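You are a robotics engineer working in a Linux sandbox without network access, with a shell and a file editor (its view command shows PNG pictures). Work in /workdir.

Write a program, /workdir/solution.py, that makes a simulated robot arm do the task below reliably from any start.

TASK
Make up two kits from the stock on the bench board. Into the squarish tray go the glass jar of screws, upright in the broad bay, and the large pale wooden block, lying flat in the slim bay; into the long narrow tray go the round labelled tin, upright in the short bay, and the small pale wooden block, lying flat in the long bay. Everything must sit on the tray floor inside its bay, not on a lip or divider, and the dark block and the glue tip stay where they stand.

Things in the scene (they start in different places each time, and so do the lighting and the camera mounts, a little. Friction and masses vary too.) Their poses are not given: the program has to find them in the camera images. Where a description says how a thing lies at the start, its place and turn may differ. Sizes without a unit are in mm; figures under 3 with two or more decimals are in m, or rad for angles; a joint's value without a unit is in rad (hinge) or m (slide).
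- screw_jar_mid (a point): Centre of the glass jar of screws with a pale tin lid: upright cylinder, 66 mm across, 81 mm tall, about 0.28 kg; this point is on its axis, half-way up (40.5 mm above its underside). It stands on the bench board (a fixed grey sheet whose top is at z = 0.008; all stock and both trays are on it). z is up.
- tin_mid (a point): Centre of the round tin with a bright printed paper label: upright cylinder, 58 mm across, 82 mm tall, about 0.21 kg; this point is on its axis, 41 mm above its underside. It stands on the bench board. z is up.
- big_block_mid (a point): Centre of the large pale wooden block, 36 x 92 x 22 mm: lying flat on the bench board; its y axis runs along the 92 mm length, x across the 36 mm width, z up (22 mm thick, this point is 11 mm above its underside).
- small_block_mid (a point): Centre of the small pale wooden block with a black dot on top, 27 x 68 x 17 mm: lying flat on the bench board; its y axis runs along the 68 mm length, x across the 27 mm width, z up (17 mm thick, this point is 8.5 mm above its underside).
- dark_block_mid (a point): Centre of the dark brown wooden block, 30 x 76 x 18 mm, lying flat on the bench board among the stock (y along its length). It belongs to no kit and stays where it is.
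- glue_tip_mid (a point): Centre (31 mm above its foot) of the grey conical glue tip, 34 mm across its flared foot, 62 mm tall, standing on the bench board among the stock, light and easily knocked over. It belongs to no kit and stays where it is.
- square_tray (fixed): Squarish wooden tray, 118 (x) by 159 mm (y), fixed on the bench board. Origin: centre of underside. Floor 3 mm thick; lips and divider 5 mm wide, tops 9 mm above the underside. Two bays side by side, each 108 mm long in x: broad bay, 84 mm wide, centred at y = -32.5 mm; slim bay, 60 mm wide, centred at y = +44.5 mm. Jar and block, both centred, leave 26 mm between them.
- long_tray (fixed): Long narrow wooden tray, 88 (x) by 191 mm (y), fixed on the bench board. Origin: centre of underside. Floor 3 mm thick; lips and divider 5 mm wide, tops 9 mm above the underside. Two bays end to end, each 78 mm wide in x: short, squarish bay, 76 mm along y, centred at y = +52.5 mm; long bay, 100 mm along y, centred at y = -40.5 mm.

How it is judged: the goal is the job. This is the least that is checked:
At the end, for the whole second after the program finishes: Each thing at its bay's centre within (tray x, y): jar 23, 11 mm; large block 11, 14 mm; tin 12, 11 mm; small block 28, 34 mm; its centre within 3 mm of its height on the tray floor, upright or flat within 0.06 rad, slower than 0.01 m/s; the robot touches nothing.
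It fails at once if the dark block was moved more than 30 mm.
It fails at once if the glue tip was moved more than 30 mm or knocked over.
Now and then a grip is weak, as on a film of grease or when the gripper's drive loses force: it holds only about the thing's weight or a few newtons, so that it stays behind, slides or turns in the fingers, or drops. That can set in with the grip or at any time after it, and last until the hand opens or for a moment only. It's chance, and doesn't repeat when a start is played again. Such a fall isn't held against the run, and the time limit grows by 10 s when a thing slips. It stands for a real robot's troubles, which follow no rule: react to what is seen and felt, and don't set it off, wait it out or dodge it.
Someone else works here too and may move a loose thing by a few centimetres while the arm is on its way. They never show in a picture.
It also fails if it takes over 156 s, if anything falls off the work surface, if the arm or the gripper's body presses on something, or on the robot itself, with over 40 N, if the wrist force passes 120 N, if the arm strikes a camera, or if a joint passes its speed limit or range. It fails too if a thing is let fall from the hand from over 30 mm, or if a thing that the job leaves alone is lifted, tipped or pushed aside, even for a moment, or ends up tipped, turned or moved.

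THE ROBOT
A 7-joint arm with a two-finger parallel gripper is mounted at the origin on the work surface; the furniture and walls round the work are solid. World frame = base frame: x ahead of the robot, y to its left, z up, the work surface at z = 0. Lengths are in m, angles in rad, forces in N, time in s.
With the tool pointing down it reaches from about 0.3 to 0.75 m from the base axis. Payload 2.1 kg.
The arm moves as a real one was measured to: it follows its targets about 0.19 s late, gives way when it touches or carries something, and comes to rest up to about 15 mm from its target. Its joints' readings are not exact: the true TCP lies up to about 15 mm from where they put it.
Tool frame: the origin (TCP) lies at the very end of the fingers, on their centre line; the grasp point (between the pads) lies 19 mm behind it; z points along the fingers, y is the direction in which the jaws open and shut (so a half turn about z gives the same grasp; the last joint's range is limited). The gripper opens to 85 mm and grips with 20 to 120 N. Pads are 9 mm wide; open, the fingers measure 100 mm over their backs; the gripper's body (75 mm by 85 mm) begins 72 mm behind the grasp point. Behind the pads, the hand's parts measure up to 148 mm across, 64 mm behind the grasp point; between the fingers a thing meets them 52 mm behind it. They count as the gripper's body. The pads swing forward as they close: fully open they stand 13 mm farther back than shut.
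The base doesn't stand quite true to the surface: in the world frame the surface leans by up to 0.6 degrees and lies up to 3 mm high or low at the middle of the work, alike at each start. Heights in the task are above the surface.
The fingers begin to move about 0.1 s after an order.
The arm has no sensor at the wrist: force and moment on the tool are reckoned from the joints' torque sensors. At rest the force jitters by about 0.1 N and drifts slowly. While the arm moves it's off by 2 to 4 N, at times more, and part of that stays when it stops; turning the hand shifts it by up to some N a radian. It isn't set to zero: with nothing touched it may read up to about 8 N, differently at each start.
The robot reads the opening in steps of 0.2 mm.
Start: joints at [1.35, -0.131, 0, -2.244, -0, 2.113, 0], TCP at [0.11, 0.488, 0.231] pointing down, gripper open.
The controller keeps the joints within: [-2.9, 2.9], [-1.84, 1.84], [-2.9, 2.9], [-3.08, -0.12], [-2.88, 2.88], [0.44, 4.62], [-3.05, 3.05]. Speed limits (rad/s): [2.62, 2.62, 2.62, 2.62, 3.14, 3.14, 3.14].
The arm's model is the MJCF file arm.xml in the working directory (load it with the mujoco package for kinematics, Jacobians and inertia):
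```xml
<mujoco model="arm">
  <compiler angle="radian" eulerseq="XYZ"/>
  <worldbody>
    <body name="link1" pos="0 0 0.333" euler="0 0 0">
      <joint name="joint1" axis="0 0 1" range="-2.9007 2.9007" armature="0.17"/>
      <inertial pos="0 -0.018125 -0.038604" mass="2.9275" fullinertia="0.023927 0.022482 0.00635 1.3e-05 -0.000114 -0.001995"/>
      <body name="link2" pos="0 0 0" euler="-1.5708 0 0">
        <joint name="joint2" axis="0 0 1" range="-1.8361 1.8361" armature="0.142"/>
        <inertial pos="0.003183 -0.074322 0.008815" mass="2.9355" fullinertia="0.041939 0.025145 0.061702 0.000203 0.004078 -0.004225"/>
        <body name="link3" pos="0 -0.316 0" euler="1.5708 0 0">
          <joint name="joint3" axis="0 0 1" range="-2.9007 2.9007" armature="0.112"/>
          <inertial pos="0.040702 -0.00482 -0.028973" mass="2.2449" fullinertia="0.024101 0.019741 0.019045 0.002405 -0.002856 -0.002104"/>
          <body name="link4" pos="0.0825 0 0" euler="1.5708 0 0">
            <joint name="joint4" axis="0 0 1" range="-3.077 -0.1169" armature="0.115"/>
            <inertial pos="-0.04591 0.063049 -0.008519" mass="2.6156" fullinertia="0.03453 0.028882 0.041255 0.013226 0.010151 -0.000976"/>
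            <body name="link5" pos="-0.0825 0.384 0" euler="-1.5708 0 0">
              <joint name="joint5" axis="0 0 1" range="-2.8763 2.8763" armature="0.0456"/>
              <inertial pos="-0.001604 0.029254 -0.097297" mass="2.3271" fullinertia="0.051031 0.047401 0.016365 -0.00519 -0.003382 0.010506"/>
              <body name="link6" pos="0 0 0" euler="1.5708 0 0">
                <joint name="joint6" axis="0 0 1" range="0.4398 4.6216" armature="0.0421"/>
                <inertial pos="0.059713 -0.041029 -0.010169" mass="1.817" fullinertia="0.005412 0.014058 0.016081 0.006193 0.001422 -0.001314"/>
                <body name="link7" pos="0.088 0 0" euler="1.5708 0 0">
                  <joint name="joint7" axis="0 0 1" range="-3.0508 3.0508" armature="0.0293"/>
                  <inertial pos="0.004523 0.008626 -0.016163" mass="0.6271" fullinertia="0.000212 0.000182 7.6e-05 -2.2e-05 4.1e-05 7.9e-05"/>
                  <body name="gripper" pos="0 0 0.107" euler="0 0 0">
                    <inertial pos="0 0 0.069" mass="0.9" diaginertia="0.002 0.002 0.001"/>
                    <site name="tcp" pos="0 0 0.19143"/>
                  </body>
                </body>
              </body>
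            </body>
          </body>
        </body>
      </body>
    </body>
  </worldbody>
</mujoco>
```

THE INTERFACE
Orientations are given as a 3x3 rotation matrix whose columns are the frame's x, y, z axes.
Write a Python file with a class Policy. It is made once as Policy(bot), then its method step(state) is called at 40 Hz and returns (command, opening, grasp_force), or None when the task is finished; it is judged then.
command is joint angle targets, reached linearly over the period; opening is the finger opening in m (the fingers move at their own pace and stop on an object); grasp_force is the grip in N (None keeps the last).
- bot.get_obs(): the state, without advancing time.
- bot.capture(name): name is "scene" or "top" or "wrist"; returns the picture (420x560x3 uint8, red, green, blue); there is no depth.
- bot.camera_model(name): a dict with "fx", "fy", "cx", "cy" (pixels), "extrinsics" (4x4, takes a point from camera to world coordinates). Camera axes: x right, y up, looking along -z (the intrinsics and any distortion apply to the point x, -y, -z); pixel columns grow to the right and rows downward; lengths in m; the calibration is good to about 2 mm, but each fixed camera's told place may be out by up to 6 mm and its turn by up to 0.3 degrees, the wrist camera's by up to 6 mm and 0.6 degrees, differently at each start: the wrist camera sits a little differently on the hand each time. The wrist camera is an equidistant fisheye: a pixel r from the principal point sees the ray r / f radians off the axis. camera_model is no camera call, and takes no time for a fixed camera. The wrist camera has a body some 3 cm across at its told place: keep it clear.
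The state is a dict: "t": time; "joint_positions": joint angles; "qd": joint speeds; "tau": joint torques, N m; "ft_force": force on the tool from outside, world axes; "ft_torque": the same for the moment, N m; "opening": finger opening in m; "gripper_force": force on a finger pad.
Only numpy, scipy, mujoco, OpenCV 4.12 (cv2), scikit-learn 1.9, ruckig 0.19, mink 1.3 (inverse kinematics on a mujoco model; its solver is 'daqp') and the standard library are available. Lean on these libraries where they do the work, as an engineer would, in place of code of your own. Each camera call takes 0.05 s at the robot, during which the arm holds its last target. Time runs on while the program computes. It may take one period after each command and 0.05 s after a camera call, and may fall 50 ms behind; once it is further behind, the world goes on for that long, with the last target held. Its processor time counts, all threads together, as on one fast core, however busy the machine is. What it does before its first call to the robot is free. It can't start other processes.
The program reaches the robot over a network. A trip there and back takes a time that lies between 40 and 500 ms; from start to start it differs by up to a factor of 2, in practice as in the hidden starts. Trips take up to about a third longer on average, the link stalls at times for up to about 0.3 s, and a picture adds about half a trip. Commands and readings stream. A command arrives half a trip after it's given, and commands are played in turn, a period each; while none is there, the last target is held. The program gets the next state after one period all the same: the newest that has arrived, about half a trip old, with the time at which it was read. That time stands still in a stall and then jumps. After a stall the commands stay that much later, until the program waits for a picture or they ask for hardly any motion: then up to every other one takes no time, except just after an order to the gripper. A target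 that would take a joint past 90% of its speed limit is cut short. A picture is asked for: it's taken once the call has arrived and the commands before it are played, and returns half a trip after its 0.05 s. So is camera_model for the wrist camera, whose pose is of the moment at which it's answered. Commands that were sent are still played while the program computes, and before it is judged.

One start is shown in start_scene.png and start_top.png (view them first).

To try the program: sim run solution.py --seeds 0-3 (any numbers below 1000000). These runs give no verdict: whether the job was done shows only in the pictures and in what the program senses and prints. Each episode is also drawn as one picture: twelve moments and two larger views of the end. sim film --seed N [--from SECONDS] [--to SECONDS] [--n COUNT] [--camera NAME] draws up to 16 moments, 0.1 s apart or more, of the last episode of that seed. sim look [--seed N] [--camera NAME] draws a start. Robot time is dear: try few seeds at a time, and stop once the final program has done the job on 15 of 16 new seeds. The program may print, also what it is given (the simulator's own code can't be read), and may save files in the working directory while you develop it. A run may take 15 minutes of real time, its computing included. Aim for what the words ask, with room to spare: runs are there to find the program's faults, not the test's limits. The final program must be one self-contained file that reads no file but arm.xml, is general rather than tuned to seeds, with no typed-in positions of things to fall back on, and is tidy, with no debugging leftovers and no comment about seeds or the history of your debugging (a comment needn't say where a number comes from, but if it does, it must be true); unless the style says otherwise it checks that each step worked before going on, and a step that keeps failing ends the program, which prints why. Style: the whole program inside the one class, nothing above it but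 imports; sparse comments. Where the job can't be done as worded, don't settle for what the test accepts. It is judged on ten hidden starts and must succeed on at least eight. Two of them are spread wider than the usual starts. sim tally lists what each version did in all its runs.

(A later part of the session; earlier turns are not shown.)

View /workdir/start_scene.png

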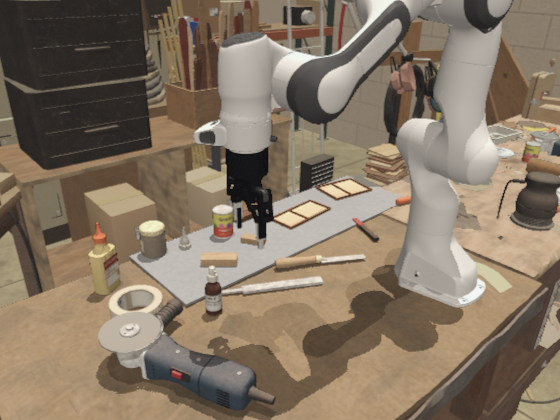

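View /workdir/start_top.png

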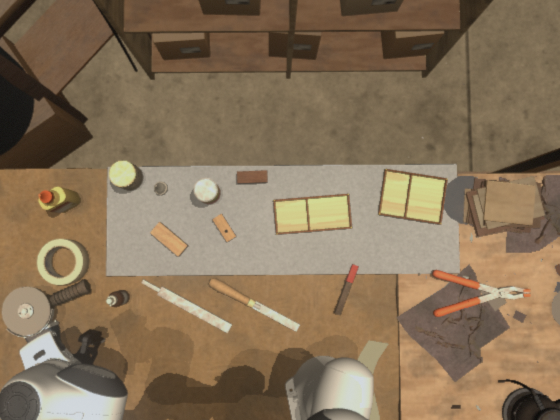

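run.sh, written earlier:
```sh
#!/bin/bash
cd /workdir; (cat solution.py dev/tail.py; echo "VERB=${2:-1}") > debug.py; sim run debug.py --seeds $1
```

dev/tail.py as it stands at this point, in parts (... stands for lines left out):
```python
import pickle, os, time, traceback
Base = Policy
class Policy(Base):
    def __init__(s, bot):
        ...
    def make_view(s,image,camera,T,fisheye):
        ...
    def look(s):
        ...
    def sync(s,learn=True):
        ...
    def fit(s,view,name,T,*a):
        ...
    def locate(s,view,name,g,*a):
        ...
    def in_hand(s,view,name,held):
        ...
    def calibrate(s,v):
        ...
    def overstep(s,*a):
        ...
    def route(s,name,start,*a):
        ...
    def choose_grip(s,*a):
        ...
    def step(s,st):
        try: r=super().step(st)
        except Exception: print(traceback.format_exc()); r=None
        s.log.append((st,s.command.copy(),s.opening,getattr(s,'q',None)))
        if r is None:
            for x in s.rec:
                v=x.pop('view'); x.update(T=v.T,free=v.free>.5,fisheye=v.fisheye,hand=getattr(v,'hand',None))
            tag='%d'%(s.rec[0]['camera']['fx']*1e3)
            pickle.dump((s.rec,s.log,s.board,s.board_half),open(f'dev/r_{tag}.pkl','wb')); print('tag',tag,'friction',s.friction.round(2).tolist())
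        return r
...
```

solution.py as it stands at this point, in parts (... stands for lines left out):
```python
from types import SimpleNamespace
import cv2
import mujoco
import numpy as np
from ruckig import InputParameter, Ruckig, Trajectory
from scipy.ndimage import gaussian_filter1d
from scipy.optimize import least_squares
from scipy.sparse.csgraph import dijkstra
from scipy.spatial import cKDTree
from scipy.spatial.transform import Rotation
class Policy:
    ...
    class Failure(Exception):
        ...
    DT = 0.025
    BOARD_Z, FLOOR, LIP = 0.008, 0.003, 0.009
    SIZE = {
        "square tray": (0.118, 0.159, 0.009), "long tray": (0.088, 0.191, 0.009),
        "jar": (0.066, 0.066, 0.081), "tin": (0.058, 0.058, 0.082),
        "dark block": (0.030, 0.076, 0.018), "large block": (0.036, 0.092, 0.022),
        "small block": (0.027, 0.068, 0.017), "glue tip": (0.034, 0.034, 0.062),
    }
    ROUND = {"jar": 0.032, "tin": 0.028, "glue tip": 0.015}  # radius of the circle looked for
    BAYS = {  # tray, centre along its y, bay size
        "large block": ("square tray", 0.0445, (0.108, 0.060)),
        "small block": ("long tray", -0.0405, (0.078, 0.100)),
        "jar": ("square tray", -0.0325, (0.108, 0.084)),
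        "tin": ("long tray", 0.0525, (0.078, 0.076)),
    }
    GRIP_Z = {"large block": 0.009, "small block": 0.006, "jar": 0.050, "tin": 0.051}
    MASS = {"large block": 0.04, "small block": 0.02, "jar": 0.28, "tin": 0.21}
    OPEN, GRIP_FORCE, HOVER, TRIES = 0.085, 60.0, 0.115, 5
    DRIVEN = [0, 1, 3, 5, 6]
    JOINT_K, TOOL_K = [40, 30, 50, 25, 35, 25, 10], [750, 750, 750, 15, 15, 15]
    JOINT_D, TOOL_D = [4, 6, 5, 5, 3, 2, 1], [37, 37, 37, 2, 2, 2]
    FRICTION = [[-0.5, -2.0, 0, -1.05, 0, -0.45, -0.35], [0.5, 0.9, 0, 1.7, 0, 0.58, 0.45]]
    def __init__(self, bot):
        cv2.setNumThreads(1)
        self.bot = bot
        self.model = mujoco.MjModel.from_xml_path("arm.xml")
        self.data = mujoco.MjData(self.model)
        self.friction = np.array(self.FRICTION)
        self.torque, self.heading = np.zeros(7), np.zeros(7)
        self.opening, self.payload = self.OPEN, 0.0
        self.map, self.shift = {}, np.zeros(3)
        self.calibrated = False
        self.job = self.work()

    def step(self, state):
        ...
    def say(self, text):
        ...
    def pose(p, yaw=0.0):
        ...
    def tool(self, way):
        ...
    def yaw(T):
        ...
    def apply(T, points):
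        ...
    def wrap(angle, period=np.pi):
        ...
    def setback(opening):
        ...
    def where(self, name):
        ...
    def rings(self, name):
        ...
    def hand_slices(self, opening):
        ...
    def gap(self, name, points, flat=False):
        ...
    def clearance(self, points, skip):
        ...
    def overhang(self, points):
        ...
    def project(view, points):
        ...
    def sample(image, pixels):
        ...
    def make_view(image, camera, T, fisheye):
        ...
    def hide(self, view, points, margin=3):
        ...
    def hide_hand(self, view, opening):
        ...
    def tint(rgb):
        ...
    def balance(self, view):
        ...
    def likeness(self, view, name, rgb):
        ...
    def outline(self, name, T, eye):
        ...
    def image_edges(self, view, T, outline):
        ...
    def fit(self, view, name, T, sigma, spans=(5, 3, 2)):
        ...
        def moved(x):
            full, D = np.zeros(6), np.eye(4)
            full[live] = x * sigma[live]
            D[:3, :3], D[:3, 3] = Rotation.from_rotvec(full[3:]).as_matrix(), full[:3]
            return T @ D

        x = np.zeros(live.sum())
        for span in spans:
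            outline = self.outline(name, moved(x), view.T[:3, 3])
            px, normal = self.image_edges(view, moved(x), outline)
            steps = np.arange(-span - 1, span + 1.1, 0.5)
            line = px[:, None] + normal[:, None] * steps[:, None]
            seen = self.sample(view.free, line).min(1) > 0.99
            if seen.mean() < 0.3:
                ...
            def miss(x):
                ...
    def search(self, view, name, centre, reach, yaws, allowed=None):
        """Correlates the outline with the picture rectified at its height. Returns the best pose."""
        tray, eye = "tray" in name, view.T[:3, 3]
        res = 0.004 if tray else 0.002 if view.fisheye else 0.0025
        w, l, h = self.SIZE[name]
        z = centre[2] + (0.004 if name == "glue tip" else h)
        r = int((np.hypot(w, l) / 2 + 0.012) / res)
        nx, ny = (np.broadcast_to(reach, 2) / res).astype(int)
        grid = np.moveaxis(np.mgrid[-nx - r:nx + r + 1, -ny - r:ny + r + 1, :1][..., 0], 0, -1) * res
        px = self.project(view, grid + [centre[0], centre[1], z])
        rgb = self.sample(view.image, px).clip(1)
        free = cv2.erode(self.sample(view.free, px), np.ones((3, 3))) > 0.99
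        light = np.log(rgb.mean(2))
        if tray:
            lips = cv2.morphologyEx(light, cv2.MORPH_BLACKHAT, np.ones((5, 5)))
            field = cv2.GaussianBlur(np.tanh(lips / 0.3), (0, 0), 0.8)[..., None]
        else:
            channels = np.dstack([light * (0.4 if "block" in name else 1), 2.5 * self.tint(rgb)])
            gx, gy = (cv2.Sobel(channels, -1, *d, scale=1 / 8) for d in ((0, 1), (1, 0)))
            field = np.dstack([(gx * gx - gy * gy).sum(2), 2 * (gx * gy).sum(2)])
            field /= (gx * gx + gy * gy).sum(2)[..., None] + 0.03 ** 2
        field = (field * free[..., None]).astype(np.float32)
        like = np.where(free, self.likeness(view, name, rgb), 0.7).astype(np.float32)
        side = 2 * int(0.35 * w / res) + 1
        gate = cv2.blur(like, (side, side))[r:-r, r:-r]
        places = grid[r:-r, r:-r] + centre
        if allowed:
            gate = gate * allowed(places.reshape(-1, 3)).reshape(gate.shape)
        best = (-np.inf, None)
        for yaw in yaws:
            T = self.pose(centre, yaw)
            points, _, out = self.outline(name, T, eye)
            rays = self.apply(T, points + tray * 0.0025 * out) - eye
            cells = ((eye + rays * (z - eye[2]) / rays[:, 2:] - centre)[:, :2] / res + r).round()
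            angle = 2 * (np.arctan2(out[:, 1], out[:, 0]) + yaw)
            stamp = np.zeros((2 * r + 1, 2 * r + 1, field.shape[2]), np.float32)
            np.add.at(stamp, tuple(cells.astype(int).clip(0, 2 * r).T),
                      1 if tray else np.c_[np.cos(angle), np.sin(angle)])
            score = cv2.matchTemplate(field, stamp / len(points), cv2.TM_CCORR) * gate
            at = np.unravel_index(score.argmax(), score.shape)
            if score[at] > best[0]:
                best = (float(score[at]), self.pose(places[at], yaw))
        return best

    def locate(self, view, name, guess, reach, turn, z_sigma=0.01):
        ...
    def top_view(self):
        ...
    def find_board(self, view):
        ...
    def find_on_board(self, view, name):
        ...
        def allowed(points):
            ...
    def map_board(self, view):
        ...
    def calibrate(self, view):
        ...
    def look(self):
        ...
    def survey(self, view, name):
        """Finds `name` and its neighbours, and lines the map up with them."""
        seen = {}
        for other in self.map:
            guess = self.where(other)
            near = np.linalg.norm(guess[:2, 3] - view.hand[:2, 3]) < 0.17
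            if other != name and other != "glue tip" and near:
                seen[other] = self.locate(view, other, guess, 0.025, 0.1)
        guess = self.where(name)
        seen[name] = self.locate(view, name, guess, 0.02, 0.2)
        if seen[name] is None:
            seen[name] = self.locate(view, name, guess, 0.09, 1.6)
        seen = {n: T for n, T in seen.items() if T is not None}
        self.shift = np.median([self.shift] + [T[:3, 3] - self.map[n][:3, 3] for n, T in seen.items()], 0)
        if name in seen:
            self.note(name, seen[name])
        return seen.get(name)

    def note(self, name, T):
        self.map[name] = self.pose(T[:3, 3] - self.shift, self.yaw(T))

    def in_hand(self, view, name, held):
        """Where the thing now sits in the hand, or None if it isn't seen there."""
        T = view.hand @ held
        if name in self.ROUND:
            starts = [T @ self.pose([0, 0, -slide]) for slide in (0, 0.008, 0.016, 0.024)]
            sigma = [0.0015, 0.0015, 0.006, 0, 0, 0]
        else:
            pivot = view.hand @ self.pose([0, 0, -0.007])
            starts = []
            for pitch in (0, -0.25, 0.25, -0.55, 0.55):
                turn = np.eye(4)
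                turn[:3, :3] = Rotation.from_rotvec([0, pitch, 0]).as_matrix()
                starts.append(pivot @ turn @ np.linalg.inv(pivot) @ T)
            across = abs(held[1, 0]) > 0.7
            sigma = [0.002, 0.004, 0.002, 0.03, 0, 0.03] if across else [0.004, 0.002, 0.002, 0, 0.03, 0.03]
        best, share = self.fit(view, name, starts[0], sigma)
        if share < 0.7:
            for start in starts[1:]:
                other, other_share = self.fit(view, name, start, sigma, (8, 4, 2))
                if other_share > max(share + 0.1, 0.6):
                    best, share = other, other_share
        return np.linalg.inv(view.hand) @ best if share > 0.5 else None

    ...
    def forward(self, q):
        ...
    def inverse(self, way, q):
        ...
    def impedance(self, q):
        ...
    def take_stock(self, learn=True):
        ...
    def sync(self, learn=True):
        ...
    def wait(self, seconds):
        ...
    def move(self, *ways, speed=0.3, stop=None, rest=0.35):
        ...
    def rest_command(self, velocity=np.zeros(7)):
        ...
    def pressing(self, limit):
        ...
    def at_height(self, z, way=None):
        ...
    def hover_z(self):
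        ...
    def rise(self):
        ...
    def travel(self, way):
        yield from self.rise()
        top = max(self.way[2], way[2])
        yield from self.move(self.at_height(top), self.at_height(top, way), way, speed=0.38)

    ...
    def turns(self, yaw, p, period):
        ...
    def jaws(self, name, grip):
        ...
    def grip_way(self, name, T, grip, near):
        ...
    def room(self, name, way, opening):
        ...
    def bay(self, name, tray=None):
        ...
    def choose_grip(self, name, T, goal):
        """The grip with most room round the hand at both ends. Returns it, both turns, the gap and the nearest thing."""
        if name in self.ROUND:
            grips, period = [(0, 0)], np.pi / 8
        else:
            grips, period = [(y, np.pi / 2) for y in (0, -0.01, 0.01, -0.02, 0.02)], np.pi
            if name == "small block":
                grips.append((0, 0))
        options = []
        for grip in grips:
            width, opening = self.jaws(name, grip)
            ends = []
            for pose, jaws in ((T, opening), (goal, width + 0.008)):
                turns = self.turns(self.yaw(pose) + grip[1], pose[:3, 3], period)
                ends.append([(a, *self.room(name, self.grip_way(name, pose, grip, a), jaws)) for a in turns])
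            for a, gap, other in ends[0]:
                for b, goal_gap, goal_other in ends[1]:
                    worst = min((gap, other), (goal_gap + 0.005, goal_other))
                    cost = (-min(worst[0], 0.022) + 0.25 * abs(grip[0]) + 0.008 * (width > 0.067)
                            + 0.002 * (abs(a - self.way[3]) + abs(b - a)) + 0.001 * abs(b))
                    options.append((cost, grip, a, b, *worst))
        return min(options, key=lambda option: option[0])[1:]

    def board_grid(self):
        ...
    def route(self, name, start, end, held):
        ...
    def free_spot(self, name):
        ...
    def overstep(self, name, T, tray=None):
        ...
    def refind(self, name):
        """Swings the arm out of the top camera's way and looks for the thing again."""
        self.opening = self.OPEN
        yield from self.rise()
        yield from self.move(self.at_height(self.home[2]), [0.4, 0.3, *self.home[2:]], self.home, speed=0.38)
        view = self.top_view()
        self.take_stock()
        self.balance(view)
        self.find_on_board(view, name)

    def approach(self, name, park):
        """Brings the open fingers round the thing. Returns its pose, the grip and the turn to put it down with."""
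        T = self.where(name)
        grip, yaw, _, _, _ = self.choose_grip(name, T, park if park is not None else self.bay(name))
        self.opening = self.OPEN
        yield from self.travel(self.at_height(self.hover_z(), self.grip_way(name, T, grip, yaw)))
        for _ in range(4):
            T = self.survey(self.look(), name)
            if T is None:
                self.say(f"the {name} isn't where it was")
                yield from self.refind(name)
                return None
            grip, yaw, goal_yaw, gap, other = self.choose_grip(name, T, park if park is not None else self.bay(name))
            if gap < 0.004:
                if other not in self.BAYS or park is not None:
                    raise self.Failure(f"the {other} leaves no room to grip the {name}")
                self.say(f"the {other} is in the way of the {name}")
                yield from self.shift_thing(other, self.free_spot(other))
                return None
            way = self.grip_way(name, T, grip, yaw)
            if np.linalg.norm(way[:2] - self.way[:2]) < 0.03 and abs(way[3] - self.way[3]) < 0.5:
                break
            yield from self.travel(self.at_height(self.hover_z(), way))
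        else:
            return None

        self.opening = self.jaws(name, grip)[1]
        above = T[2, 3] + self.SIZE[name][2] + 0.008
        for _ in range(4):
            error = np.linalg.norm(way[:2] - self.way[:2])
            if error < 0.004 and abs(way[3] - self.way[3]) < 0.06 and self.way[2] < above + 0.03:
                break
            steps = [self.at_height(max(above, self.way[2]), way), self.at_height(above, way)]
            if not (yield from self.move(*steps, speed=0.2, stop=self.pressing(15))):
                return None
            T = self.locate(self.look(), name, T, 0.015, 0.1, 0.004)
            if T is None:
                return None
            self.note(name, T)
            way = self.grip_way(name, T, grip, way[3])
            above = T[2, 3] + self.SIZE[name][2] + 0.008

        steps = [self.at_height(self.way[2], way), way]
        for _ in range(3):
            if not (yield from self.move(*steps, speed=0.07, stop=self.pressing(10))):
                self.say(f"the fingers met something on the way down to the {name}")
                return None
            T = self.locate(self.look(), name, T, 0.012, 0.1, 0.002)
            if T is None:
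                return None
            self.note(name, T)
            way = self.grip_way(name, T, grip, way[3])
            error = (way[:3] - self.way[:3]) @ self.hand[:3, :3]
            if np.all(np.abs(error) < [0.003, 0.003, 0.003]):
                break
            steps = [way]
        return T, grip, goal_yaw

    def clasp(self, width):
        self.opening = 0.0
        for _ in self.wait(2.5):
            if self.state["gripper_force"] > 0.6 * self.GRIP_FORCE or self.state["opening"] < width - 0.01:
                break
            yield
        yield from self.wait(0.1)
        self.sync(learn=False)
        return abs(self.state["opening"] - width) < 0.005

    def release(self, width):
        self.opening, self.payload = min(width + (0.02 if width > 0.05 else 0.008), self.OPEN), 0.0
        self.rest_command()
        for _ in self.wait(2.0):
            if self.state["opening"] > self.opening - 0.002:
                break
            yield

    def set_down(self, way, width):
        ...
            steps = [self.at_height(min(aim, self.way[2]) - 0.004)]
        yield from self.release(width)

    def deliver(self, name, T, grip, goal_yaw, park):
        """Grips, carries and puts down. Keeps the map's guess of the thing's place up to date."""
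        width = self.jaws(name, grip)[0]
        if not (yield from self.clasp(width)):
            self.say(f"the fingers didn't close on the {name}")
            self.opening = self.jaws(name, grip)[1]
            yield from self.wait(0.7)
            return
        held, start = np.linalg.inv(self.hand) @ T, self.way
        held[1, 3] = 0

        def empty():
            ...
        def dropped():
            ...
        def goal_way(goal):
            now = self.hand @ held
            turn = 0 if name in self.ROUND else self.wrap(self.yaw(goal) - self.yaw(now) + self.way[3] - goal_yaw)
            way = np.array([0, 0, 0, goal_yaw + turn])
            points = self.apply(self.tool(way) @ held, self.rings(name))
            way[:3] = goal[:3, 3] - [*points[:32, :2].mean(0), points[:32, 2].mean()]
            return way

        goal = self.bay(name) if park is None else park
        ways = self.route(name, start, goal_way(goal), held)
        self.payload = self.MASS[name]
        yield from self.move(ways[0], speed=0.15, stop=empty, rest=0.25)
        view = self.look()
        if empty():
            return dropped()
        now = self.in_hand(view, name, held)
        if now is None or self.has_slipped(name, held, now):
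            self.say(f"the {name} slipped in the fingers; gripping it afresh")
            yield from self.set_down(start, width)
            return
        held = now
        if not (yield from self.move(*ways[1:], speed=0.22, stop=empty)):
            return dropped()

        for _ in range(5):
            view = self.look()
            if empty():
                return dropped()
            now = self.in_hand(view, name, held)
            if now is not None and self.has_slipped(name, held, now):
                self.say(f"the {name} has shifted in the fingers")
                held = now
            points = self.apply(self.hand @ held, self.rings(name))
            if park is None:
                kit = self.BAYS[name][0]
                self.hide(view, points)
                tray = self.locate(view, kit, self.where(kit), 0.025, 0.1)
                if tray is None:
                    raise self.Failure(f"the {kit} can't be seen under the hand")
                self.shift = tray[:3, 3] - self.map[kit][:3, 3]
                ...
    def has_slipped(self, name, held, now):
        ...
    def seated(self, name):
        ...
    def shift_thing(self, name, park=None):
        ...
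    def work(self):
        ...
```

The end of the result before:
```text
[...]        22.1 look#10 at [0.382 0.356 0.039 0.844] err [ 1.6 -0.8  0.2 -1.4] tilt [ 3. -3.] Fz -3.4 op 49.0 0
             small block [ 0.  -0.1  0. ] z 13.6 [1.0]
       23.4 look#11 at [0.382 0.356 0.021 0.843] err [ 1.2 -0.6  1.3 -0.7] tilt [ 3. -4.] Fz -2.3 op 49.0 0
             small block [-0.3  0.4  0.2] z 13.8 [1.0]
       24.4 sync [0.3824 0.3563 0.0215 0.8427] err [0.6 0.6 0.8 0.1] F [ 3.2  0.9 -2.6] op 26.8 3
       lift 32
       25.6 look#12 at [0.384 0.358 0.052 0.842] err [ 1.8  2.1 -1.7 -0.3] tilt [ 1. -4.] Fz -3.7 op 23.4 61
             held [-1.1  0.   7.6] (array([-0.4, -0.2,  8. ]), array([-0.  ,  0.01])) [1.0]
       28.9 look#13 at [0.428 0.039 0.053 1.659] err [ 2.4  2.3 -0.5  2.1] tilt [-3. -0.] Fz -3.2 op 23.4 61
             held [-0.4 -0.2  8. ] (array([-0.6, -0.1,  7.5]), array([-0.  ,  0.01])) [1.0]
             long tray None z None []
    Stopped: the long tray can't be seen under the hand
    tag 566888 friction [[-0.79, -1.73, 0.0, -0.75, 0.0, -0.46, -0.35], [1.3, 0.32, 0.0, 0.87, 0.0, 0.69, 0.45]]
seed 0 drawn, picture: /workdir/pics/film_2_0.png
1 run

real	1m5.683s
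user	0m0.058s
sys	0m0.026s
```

```bash
cd /workdir; cat > dev/show.py <<'E'
import sys; sys.path.insert(0,'.')
import numpy as np,cv2,pickle
from solution import Policy
def load(tag): return pickle.load(open(f'dev/r_{tag}.pkl','rb'))
def mk(P,r):
    v=P.make_view(r['image'],r['camera'],r['T'],r['fisheye']); v.hand=r['hand']; P.state=r['state']; return v
if __name__=='__main__':
  out=[]; P=Policy(None); k=1.5
  for a in sys.argv[1:]:
    tag,ids=a.split(':'); rec,*_=load(tag)
    for i in map(int,ids.split(',')):
      r=rec[i]; v=mk(P,r); big=cv2.resize(r['image'][...,::-1],None,fx=k,fy=k)
      for n,T,sh in r['fits']:
        if n=='pads': continue
        for u in P.project(v,P.apply(T,P.outline(n,T,v.T[:3,3])[0])): cv2.circle(big,tuple(((u+.5)*k-.5).round().astype(int).tolist()),1,(255,0,0) if sh>.6 else (0,0,255),-1)
      cs,_=cv2.findContours(cv2.resize((~r['free']).astype('u1'),None,fx=k,fy=k),cv2.RETR_LIST,cv2.CHAIN_APPROX_NONE); cv2.drawContours(big,cs,-1,(0,255,0))
      cv2.putText(big,f'{tag}:{i}',(5,25),0,.8,(255,255,255),2); out.append(big[:540,60:780])
  while len(out)%3: out.append(out[0]*0)
  cv2.imwrite('m.png',np.vstack([np.hstack(out[i:i+3]) for i in range(0,len(out),3)]))
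E
python dev/show.py 566888:3,4,5,6,7,8,11,12,13
```

View /workdir/m.png

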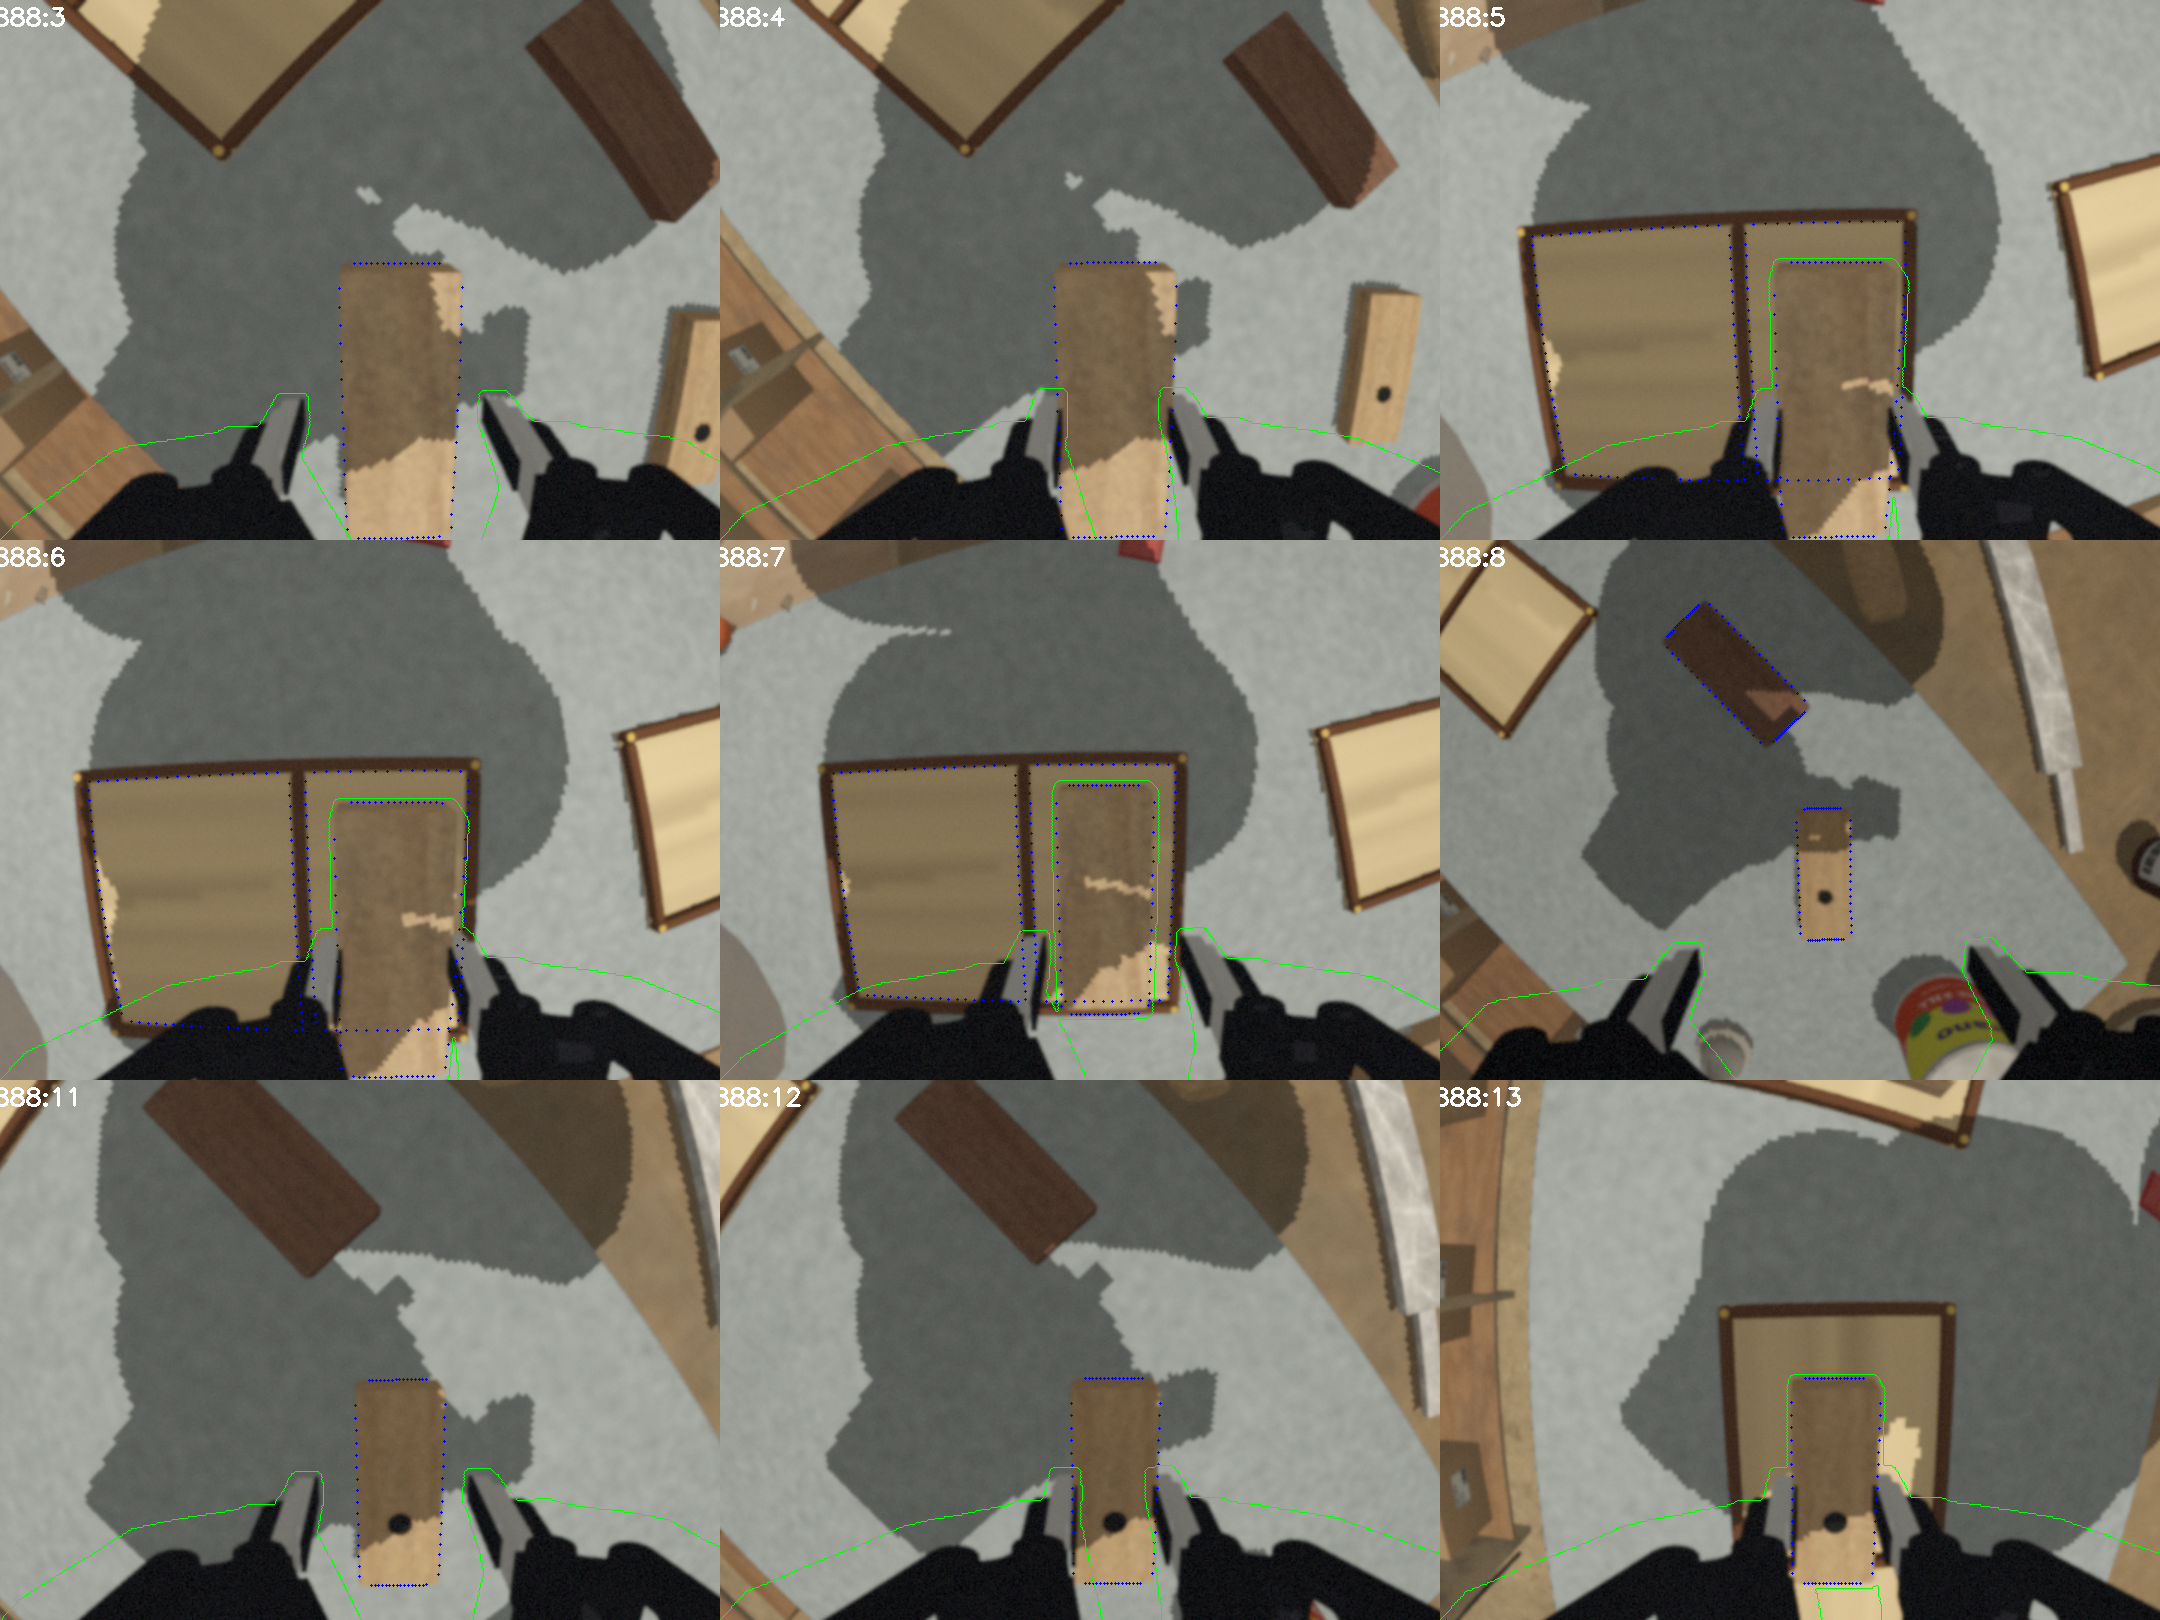

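```bash
cd /workdir; python -c "
import sys; sys.path.insert(0,'dev')
from show import *
rec,log,*_=load(566888)
for st,c,o,q in log:
    if 6.6<st['t']<7.8 or 23.7<st['t']<25.2 or 13.3<st['t']<14.9: print(round(st['t'],2),o,round(st['opening']*1e3,1),round(st['gripper_force'],1),round(st['ft_force'][2],1),end=' | ')
"
```

```text
6.61 0.0 58.0 0.0 -3.2 | 6.63 0.0 58.0 0.0 -3.0 | 6.66 0.0 58.0 0.0 -3.0 | 6.68 0.0 58.0 0.0 -3.1 | 6.71 0.0 58.0 0.0 -3.1 | 6.73 0.0 58.0 0.0 -2.9 | 6.77 0.0 58.0 0.0 -3.0 | 6.79 0.0 56.5 0.0 -3.1 | 6.82 0.0 53.3 0.0 -3.2 | 6.84 0.0 49.5 0.0 -3.2 | 6.87 0.0 45.9 0.0 -3.2 | 6.88 0.0 44.6 0.0 -3.2 | 6.9 0.0 40.8 0.0 -3.0 | 6.92 0.0 37.0 0.0 -3.1 | 6.96 0.0 32.9 58.3 -2.3 | 6.98 0.0 32.7 60.9 -2.6 | 7.01 0.0 32.7 60.9 -3.2 | 7.03 0.0 32.7 60.9 -4.3 | 7.06 0.0 32.7 60.9 -3.9 | 7.28 0.0 32.7 60.9 -3.8 | 7.31 0.0 32.7 60.9 -4.0 | 7.33 0.0 32.7 60.9 -4.0 | 7.35 0.0 32.7 60.9 -3.9 | 7.38 0.0 32.7 60.9 -4.0 | 7.4 0.0 32.7 60.9 -3.9 | 7.44 0.0 32.7 60.9 -4.0 | 7.47 0.0 32.7 60.9 -3.9 | 7.48 0.0 32.7 60.9 -4.0 | 7.51 0.0 32.7 60.9 -4.0 | 7.53 0.0 32.7 60.9 -3.9 | 7.56 0.0 32.7 60.9 -3.9 | 7.58 0.0 32.7 60.9 -3.9 | 7.61 0.0 32.7 60.9 -3.9 | 7.62 0.0 32.7 60.9 -4.1 | 7.62 0.0 32.7 60.9 -4.1 | 7.64 0.0 32.7 60.9 -4.0 | 7.67 0.0 32.7 60.9 -4.1 | 7.69 0.0 32.7 60.9 -4.2 | 7.72 0.0 32.7 60.9 -4.4 | 7.75 0.0 32.7 60.9 -4.7 | 13.32 0.0 32.7 60.9 -3.3 | 13.36 0.0 32.7 60.9 -3.1 | 13.38 0.0 32.7 60.9 -3.2 | 13.41 0.0 32.7 60.9 -3.0 | 13.43 0.0 32.7 60.9 -3.0 | 13.45 0.0 32.7 60.9 -2.8 | 13.47 0.0 32.7 60.9 -2.9 | 13.51 0.0 32.7 60.9 -2.7 | 13.53 0.0 32.7 60.9 -2.9 | 13.56 0.0 32.7 60.9 -3.1 | 13.58 0.0 32.7 60.9 -3.0 | 13.61 0.0 32.7 60.9 -2.9 | 13.63 0.0 32.7 60.9 -3.2 | 13.66 0.0 32.7 60.9 -3.2 | 13.68 0.0 32.7 60.9 -3.1 | 13.71 0.0 32.7 60.9 -3.2 | 13.73 0.0 32.7 60.9 -3.2 | 13.75 0.0 32.7 60.9 -3.3 | 13.77 0.0 32.7 60.9 -3.4 | 13.79 0.0 32.7 60.9 -3.1 | 13.82 0.0 32.7 60.9 -3.2 | 13.86 0.0 32.7 60.9 -2.8 | 13.88 0.0 32.7 60.9 -2.9 | 13.89 0.0 32.7 60.9 -2.9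 | 13.89 0.0 32.7 60.9 -2.9 | 13.92 0.0 32.7 61.0 -2.6 | 13.94 0.044 32.7 62.1 9.3 | 14.17 0.044 32.7 61.3 0.4 | 14.19 0.044 32.7 61.3 0.4 | 14.22 0.044 32.7 61.3 0.4 | 14.22 0.044 32.7 61.3 0.3 | 14.25 0.044 32.7 61.3 0.5 | 14.28 0.044 32.7 61.3 0.4 | 14.32 0.044 32.7 61.3 0.3 | 14.35 0.044 32.7 61.3 0.5 | 14.38 0.044 32.7 61.3 0.4 | 14.4 0.044 32.7 61.3 0.3 | 14.43 0.044 34.2 31.7 -2.3 | 14.44 0.044 36.3 0.1 -2.1 | 14.47 0.044 39.9 0.0 -1.9 | 14.49 0.044 43.1 0.0 -2.1 | 14.52 0.044 43.8 0.0 -2.1 | 14.54 0.044 44.0 0.0 -2.2 | 14.57 0.044 44.0 0.0 -2.1 | 14.6 0.044 44.0 0.0 -2.2 | 14.62 0.044 44.0 0.0 -2.4 | 14.64 0.044 44.0 0.0 -2.5 | 14.67 0.044 44.0 0.0 -2.3 | 14.69 0.044 44.0 0.0 -2.4 | 14.71 0.044 44.0 0.0 -2.4 | 14.72 0.044 44.0 0.0 -2.4 | 14.75 0.044 44.0 0.0 -2.4 | 14.78 0.044 44.0 0.0 -2.7 | 14.8 0.044 44.0 0.0 -2.4 | 14.82 0.044 44.0 0.0 -2.2 | 14.86 0.044 44.0 0.0 -2.4 | 14.88 0.044 44.0 0.0 -2.7 | 23.72 0.0 49.0 0.0 -2.2 | 23.74 0.0 48.4 0.0 -2.3 | 23.77 0.0 45.4 0.0 -2.4 | 23.81 0.0 39.3 0.0 -2.3 | 23.81 0.0 39.3 0.0 -2.3 | 23.87 0.0 30.6 0.0 -2.3 | 23.89 0.0 26.8 2.0 -0.8 | 23.9 0.0 25.7 21.1 14.8 | 23.93 0.0 23.6 61.2 -1.9 | 23.95 0.0 23.6 60.3 -2.4 | 23.98 0.0 23.6 60.3 -3.4 | 24.01 0.0 23.6 60.3 -3.0 | 24.03 0.0 23.6 60.3 -3.5 | 24.43 0.0 26.8 3.4 -2.6 | 24.46 0.0 26.8 3.4 -2.7 | 24.48 0.0 26.8 3.4 -2.8 | 24.5 0.0 26.8 3.4 -2.7 | 24.5 0.0 26.8 3.4 -2.7 | 24.5 0.0 26.8 3.4 -2.7 | 24.6 0.0 26.8 3.4 -2.6 | 24.62 0.0 26.8 3.4 -2.6 | 24.65 0.0 26.8 3.4 -2.5 | 24.68 0.0 26.8 3.4 -2.6 | 24.7 0.0 26.8 3.4 -2.7 | 24.73 0.0 26.8 3.4 -2.6 | 24.75 0.0 26.8 3.5 -2.5 | 24.77 0.0 23.4 63.5 6.2 | 24.78 0.0 23.4 61.8 -2.1 | 24.81 0.0 23.4 61.1 -2.4 | 24.83 0.0 23.4 61.1 -2.8 | 24.85 0.0 23.4 61.1 -3.0 | 24.88 0.0 23.4 61.1 -3.5 | 24.9 0.0 23.4 61.1 -3.3 | 24.94 0.0 23.4 61.2 -3.9 | 24.97 0.0 23.4 61.2 -3.9 | 24.99 0.0 23.4 61.2 -4.2 | 25.02 0.0 23.4 61.2 -4.4 | 25.04 0.0 23.4 61.2 -4.6 | 25.06 0.0 23.4 61.2 -4.5 | 25.06 0.0 23.4 61.2 -4.5 | 25.08 0.0 23.4 61.2 -5.0 |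 25.11 0.0 23.4 61.2 -4.9 | 25.14 0.0 23.4 61.2 -4.5 | 25.17 0.0 23.4 61.2 -4.5 | 25.19 0.0 23.4 61.2 -4.7 |
```

```bash
cd /workdir; python - <<'E'
s=open('solution.py').read()
def rep(a,b):
    global s
    assert s.count(a)==1,(s.count(a),a); s=s.replace(a,b)
rep("field = (field * free[..., None]).astype(np.float32)","field = np.where(free[..., None], field, 0.2 * tray).astype(np.float32)")
rep("if seen.mean() < 0.3:",'if seen.mean() < (0.15 if "tray" in name else 0.3):')
rep('''        T = view.hand @ held
        if name in self.ROUND:''','''        T = view.hand @ held
        best, share = self.fit(view, name, T, [0.001, 0.001, 0.0005, 0, 0, 0.01], (2, 2))
        if share > 0.7:
            return np.linalg.inv(view.hand) @ best
        if name in self.ROUND:''')
rep('''        best, share = self.fit(view, name, starts[0], sigma)
        if share < 0.7:
            for start in starts[1:]:
                other, other_share = self.fit(view, name, start, sigma, (8, 4, 2))
                if other_share > max(share + 0.1, 0.6):
                    best, share = other, other_share
''','''        for start in starts:
            other, other_share = self.fit(view, name, start, sigma, (8, 4, 2))
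            if other_share > share + 0.1:
                best, share = other, other_share
''')
rep("+ 0.002 * (abs(a - self.way[3]) + abs(b - a)) + 0.001 * abs(b))","+ 0.002 * (abs(a - self.way[3]) + abs(b - a)) + 0.001 * abs(b)\n                            + 0.06 * (behind @ [np.cos(b), np.sin(b)]))")
rep('''        options = []
        for grip in grips:''','''        behind = (self.where(self.BAYS[name][0]) - goal)[:2, 3].clip(-0.05, 0.05)  # the hand hides what is ahead
        options = []
        for grip in grips:''')
rep("return abs(self.state[\"opening\"] - width) < 0.005","return abs(self.state[\"opening\"] + 0.002 - width) < 0.006 and self.firm()")
rep("    def release(self","    def firm(self):\n        return self.state[\"gripper_force\"] > 0.5 * self.GRIP_FORCE\n\n    def release(self")
rep('''if self.state["gripper_force"] > 0.6 * self.GRIP_FORCE or self.state["opening"] < width - 0.01:''','''if self.state["gripper_force"] > 1 or self.state["opening"] < width - 0.01:''')
rep('''        yield from self.wait(0.1)
        self.sync''','''        yield from self.wait(0.15)
        self.sync''')
rep("the fingers didn't close on the {name}","no firm grip on the {name}")
rep("if now is None or self.has_slipped(name, held, now):","if now is None or self.has_slipped(name, held, now) or not self.firm():")
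rep("self.map, self.shift = {}, np.zeros(3)","self.map, self.shift, self.shifts = {}, np.zeros(3), []")
rep("        self.shift = np.median([self.shift] + [T[:3, 3] - self.map[n][:3, 3] for n, T in seen.items()], 0)\n","        self.align(np.median([self.shift] + [T[:3, 3] - self.map[n][:3, 3] for n, T in seen.items()], 0))\n")
rep("self.shift = tray[:3, 3] - self.map[kit][:3, 3]","self.align(tray[:3, 3] - self.map[kit][:3, 3])")
rep("    def note(self","""    def align(self, shift):
        self.shift = shift
        self.shifts.append((self.way[:2], shift))

    def recall_shift(self, p):
        if self.shifts:
            places, shifts = map(np.array, zip(*self.shifts))
            self.shift = np.average(shifts, 0, (np.linalg.norm(places - p[:2], axis=1) + 0.05) ** -3)

    def note(self""")
rep('''        T = self.where(name)
        grip, yaw, _, _, _''','''        yield from self.rise()
        self.recall_shift(self.map[name][:3, 3])
        T = self.where(name)
        grip, yaw, _, _, _''')
open('solution.py','w').write(s)
E
time dev/run.sh 0
```

```text
seed 0: ran (78.82 s, 0.75 s of it while the program computed)
  peaks (forces smoothed over 0.04 s; joint_speed as a share of its limit): {'wrist_N': 8.31, 'joint_speed': 0.63}
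  printed:
       grip large block [0.    1.571] [ 0.861 -0.198  0.067] small block
       cal True [ -68.     4.9 -171.3] [ -71.9    6.9 -170.2]
       3.7 look#1 at [0.467 0.27  0.118 0.869] err [ 2.  -3.3 -5.1  7.9] tilt [-2. -1.] Fz -1.9 op 85.0 0
             dark block [ 2.1 -1.5  2.2] z 10.2 [1.0]
             small block [1.7 0.6 1. ] z 9.0 [1.0]
             large block [ 2.8 -1.   8.4] z 16.4 [1.0]
       grip large block [0.    1.571] [ 0.867 -0.198  0.068] small block
       5.5 look#2 at [0.469 0.271 0.044 0.866] err [ 0.7 -1.4 -2.  -1.2] tilt [-1. -0.] Fz -2.3 op 58.0 0
             large block [-1.3  1.8  0.2] z 16.6 [1.0]
       6.8 look#3 at [0.468 0.273 0.026 0.868] err [ 1.1 -0.6  1.3 -0.8] tilt [1. 0.] Fz -2.2 op 58.0 0
             large block [-0.3  0.4  0.1] z 16.7 [1.0]
       7.6 sync [0.4682 0.2737 0.0267 0.8682] err [0.6 0.4 0.8 0.1] F [ 2.7  0.8 -3. ] op 32.7 61
       lift 32
       8.8 look#4 at [0.47  0.274 0.061 0.868] err [ 1.7  0.4  1.8 -0.5] tilt [ 0. -1.] Fz -3.0 op 32.7 61
             held [-0.9  0.   9.9] (array([-0.3, -0.1,  9.8]), array([0., 0.])) [1.0]
       12.1 look#5 at [ 0.441 -0.13   0.057 -0.2  ] err [ 3.7 -2.3 -1.5  0.1] tilt [-4.  0.] Fz -3.4 op 32.7 61
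             held [-0.3 -0.1  9.8] (array([-0.3, -0. ,  9.7]), array([0., 0.])) [1.0]
             square tray [ 0.3 -2.7 10.5] z 20.1 [0.95]
       13.2 look#6 at [ 0.437 -0.129  0.052 -0.196] err [-0.   1.6  1.  -8.8] tilt [ 1. -1.] Fz -2.7 op 32.7 61
             held [-0.3 -0.1  9.8] (array([-0.3, -0.1,  9.8]), array([0., 0.])) [0.95]
             square tray [-0.  -0.  -0.9] z 19.2 [0.87]
       14.4 sync [ 0.436  -0.1288  0.0284 -0.1951] err [-0.6  1.6 -0.6 -8.5] F [ 3.2 -2.3 -1.4] op 32.7 61
       15.2 sync [ 0.4372 -0.1292  0.0283 -0.1951] err [ 1.3 -0.4  3.9 -0. ] F [ 2.5 -2.2  1.5] op 32.7 61
       16.9 look#7 at [ 0.437 -0.129  0.077 -0.195] err [ 0.   0.4  3.2 -0.1] tilt [ 3. -1.] Fz -3.4 op 44.0 0
             large block [-1.5 -1.7  4.3] z 26.5 [0.83]
             square tray [-0.3 -0.9 -0.4] z 18.8 [0.88]
       overstep large block -7.1
      16.9 s  the large block is in its bay
       grip small block [0.    1.571] [ 0.833 -1.482  0.044] tin
       20.6 look#8 at [0.377 0.352 0.123 0.823] err [ -4.2  -1.6  -1.7 -10.9] tilt [ 1. -1.] Fz -2.1 op 85.0 0
             tin None z None []
             dark block [1.9 0.2 2.8] z 13.0 [1.0]
             small block [1.8 1.3 3. ] z 13.2 [1.0]
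       grip small block [0.    1.571] [ 0.845 -1.482  0.044] tin
       22.1 look#9 at [0.381 0.353 0.035 0.846] err [-2.  -1.4 -3.2  1. ] tilt [ 7. -0.] Fz -2.6 op 49.0 0
             small block [-2.5  1.6  0.7] z 13.9 [1.0]
       23.4 look#10 at [0.382 0.354 0.022 0.843] err [ 1.4 -2.3  2.3 -2. ] tilt [ 5. -3.] Fz -2.4 op 49.0 0
             small block [0.2 0.7 0.4] z 14.2 [1.0]
       24.4 sync [0.3828 0.3549 0.0225 0.8426] err [0.8 0.8 0.6 0. ] F [ 2.7  0.9 -2.2] op 23.4 61
       lift 32
       25.6 look#11 at [0.384 0.357 0.053 0.842] err [ 1.3  1.7 -1.5 -0.4] tilt [-1. -7.] Fz -3.7 op 23.4 61
             held [0.3 0.  8.3] (array([ 0.5, -0.3,  8.5]), array([0.  , 0.01])) [1.0]
       29.6 look#12 at [ 0.428  0.038  0.053 -1.484] err [ 1.7  2.1 -1.5  1.8] tilt [-7. -1.] Fz -3.7 op 23.4 61
             held [ 0.5 -0.3  8.5] (array([ 0.4, -0.1,  8.1]), array([0.  , 0.01])) [0.97]
             long tray [-2.1 -1.5  3.1] z 16.0 [0.95]
       30.7 look#13 at [ 0.424  0.036  0.044 -1.472] err [ 0.3  0.7 -1.1 -0.8] tilt [-1. -1.] Fz -2.9 op 23.4 61
             held [ 0.5 -0.3  8.5] (array([-0. , -0. ,  5.7]), array([0.  , 0.01])) [1.0]
             long tray [ 0.   0.3 -0.1] z 15.9 [0.96]
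       31.8 sync [ 0.4242  0.0352  0.0248 -1.4706] err [ 0.1  0.   0.4 -0.2] F [ 0.8 -6.1 -0.8] op 23.4 61
       32.6 sync [ 0.4245  0.0352  0.0248 -1.4706] err [0.3 0.  4.4 0. ] F [ 0.3 -6.   0.7] op 23.4 61
       34.3 look#14 at [ 0.424  0.036  0.073 -1.47 ] err [-0.9  0.9  3.2  0.2] tilt [-1.  1.] Fz -2.6 op 35.0 0
             small block [-0.9 -1.5 -3.9] z 15.1 [0.92]
             long tray [-0.4 -0.9  0.4] z 16.4 [0.92]
       overstep small block -15.4
      34.3 s  the small block is in its bay
       grip jar [0 0] [-1.571 -1.376  0.03 ] tin
       37.8 look#15 at [ 0.52   0.471  0.125 -1.571] err [-4.1 -3.8 -2.2 -0.1] tilt [  8. -14.] Fz -1.4 op 85.0 0
             tin [-1.2 -0.7  3.8] z 16.2 [0.69]
             jar [-1.8 -0.9  8. ] z 20.4 [0.92]
       grip jar [0 0] [-1.571 -1.376  0.03 ] tin
       39.7 look#16 at [ 0.522  0.472  0.064 -1.571] err [-0.8 -2.2  0.7 -0.5] tilt [ 11. -14.] Fz -1.9 op 85.0 0
             jar [-0.5  0.6 -1.4] z 19.0 [0.94]
       40.4 sync [ 0.5225  0.472   0.0655 -1.5715] err [ 0.6  0.4  1.2 -0.2] F [-0.1 -4.7 -0.5] op 62.6 71
       lift 102
       42.1 look#17 at [ 0.526  0.473  0.164 -1.572] err [ 3.1  1.2 -3.4 -0.6] tilt [  8. -13.] Fz -6.7 op 62.6 71
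             held [-2.9  0.  46.5] (array([-3.1,  0.9, 46.6]), array([ 0.01, -0.01])) [0.95]
       47.1 look#18 at [ 0.423 -0.205  0.164 -1.374] err [ 1.6  2.1 -4.   1.7] tilt [-8.  8.] Fz -5.5 op 62.6 71
             held [-3.1  0.9 46.6] (array([-3.1,  1. , 46.9]), array([ 0.01, -0.01])) [0.82]
             square tray [-2.5 -6.   1.1] z 17.3 [1.0]
       48.8 look#19 at [ 0.419 -0.213  0.081 -1.377] err [-1.5 -0.4 -4.4 -1.2] tilt [-1. -1.] Fz -5.2 op 62.6 71
             held [-3.1  0.9 46.6] (array([-3.2,  1.2, 46.6]), array([ 0.01, -0.01])) [0.9]
             square tray [ 1.6  2.2 -0.4] z 16.9 [0.99]
       49.9 look#20 at [ 0.423 -0.213  0.084 -1.376] err [ 1.4 -2.7 -1.2  0.1] tilt [ 4. -3.] Fz -5.9 op 62.6 71
             held [-3.1  0.9 46.6] (array([-3.2,  1. , 46.7]), array([ 0.01, -0.01])) [0.85]
             square tray [-0.1 -0.   0.1] z 17.0 [0.98]
       50.9 look#21 at [ 0.422 -0.212  0.085 -1.376] err [-0.1 -1.6 -0.  -0.4] tilt [ 0. -1.] Fz -6.4 op 62.6 71
             held [-3.1  0.9 46.6] (array([-3.2,  1. , 46.8]), array([ 0.01, -0.01])) [0.85]
             square tray [-0.  -0.  -0.1] z 16.9 [0.99]
       52.0 sync [ 0.4232 -0.2118  0.0651 -1.3774] err [ 1.5 -1.1  1.6 -1.3] F [ 0.6 -6.3 -1.8] op 62.6 71
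       53.8 look#22 at [ 0.426 -0.212  0.117 -1.377] err [ 2.6 -0.5  7.1  0. ] tilt [ 6. -2.] Fz -2.6 op 85.0 0
             jar [-1.   2.4  2.4] z 22.4 [0.83]
             square tray [-0.8 -0.8  0.1] z 17.0 [0.99]
       overstep jar -6.9
      53.8 s  the jar is in its bay
       grip tin [0 0] [-1.178  0.088  0.049] small block
       57.5 look#23 at [ 0.389  0.462  0.128 -1.179] err [-3.7 -4.7 -1.  -1. ] tilt [ 4. -7.] Fz -1.4 op 85.0 0
             tin None z None [0.48]
             tin None z None [0.48]
      57.5 s  the tin isn't where it was
       grip tin [0 0] [1.178 1.266 0.066] small block
       64.0 look#25 at [0.397 0.468 0.125 1.178] err [ 4.   2.1 -4.3  0.2] tilt [10. -1.] Fz -2.0 op 85.0 0
             tin [-1.8  1.5  0.2] z 14.2 [0.72]
       grip tin [0 0] [1.178 1.266 0.066] small block
       65.3 look#26 at [0.394 0.467 0.106 1.176] err [ 2.9 -1.3  1.3 -2.1] tilt [ 8. -5.] Fz -2.3 op 79.9 0
             tin [-0.6  0.1  1. ] z 15.2 [0.67]
       66.9 look#27 at [0.392 0.467 0.061 1.177] err [ 1.2 -1.2 -0.3 -1.2] tilt [ 9. -7.] Fz -2.2 op 79.9 0
             tin [-1.5  0.   2.2] z 17.5 [0.67]
       67.7 sync [0.392  0.4674 0.0619 1.177 ] err [0.1 0.7 0.7 0.1] F [ 2.3  1.1 -1.9] op 55.9 65
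       lift 32
       69.0 look#28 at [0.394 0.471 0.092 1.177] err [ 2.2  3.2 -1.6 -0.4] tilt [ 8. -7.] Fz -5.0 op 55.9 65
             held [-0.5  0.  44.4] (array([-0.1, -0.8, 45. ]), array([-0.  ,  0.01])) [0.85]
       71.7 look#29 at [0.418 0.127 0.094 1.264] err [ 1.9 -2.4 -0.  -2.3] tilt [-3.  1.] Fz -4.6 op 55.9 64
             held [-0.1 -0.8 45. ] (array([ 0. , -0.9, 45.1]), array([-0.  ,  0.01])) [0.89]
             long tray [ 1.7 -0.8  4.2] z 18.3 [1.0]
       73.0 sync [0.4171 0.1274 0.0632 1.2669] err [-0.9 -0.4 -0.1  0.6] F [ 1.4  1.7 -3.9] op 55.9 64
       73.8 sync [0.4177 0.1277 0.063  1.2671] err [0.7 0.3 3.8 0.2] F [ 0.4  1.5 -1.1] op 55.9 64
       74.7 sync [0.4181 0.1279 0.0629 1.2674] err [0.3 0.2 7.7 0.3] F [-0.6  1.   1.7] op 55.9 64
       76.5 look#30 at [0.419 0.129 0.111 1.268] err [0.9 1.  3.4 0.1] tilt [2. 4.] Fz -2.8 op 78.1 0
             tin [ 1.1  0.2 -5.1] z 16.2 [0.73]
             long tray [-0.  -0.6  0.1] z 18.4 [0.99]
       overstep tin -8.4
      76.5 s  the tin is in its bay
      77.3 s  both kits are made up
    tag 566888 friction [[0.09, -0.67, 0.0, -0.73, 0.0, -0.58, -0.24], [1.3, 0.15, 0.0, 0.07, 0.0, 0.63, 0.45]]
seed 0 drawn, picture: /workdir/pics/film_3_0.png
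1 run

real	3m6.006s
user	0m0.066s
sys	0m0.028s
```

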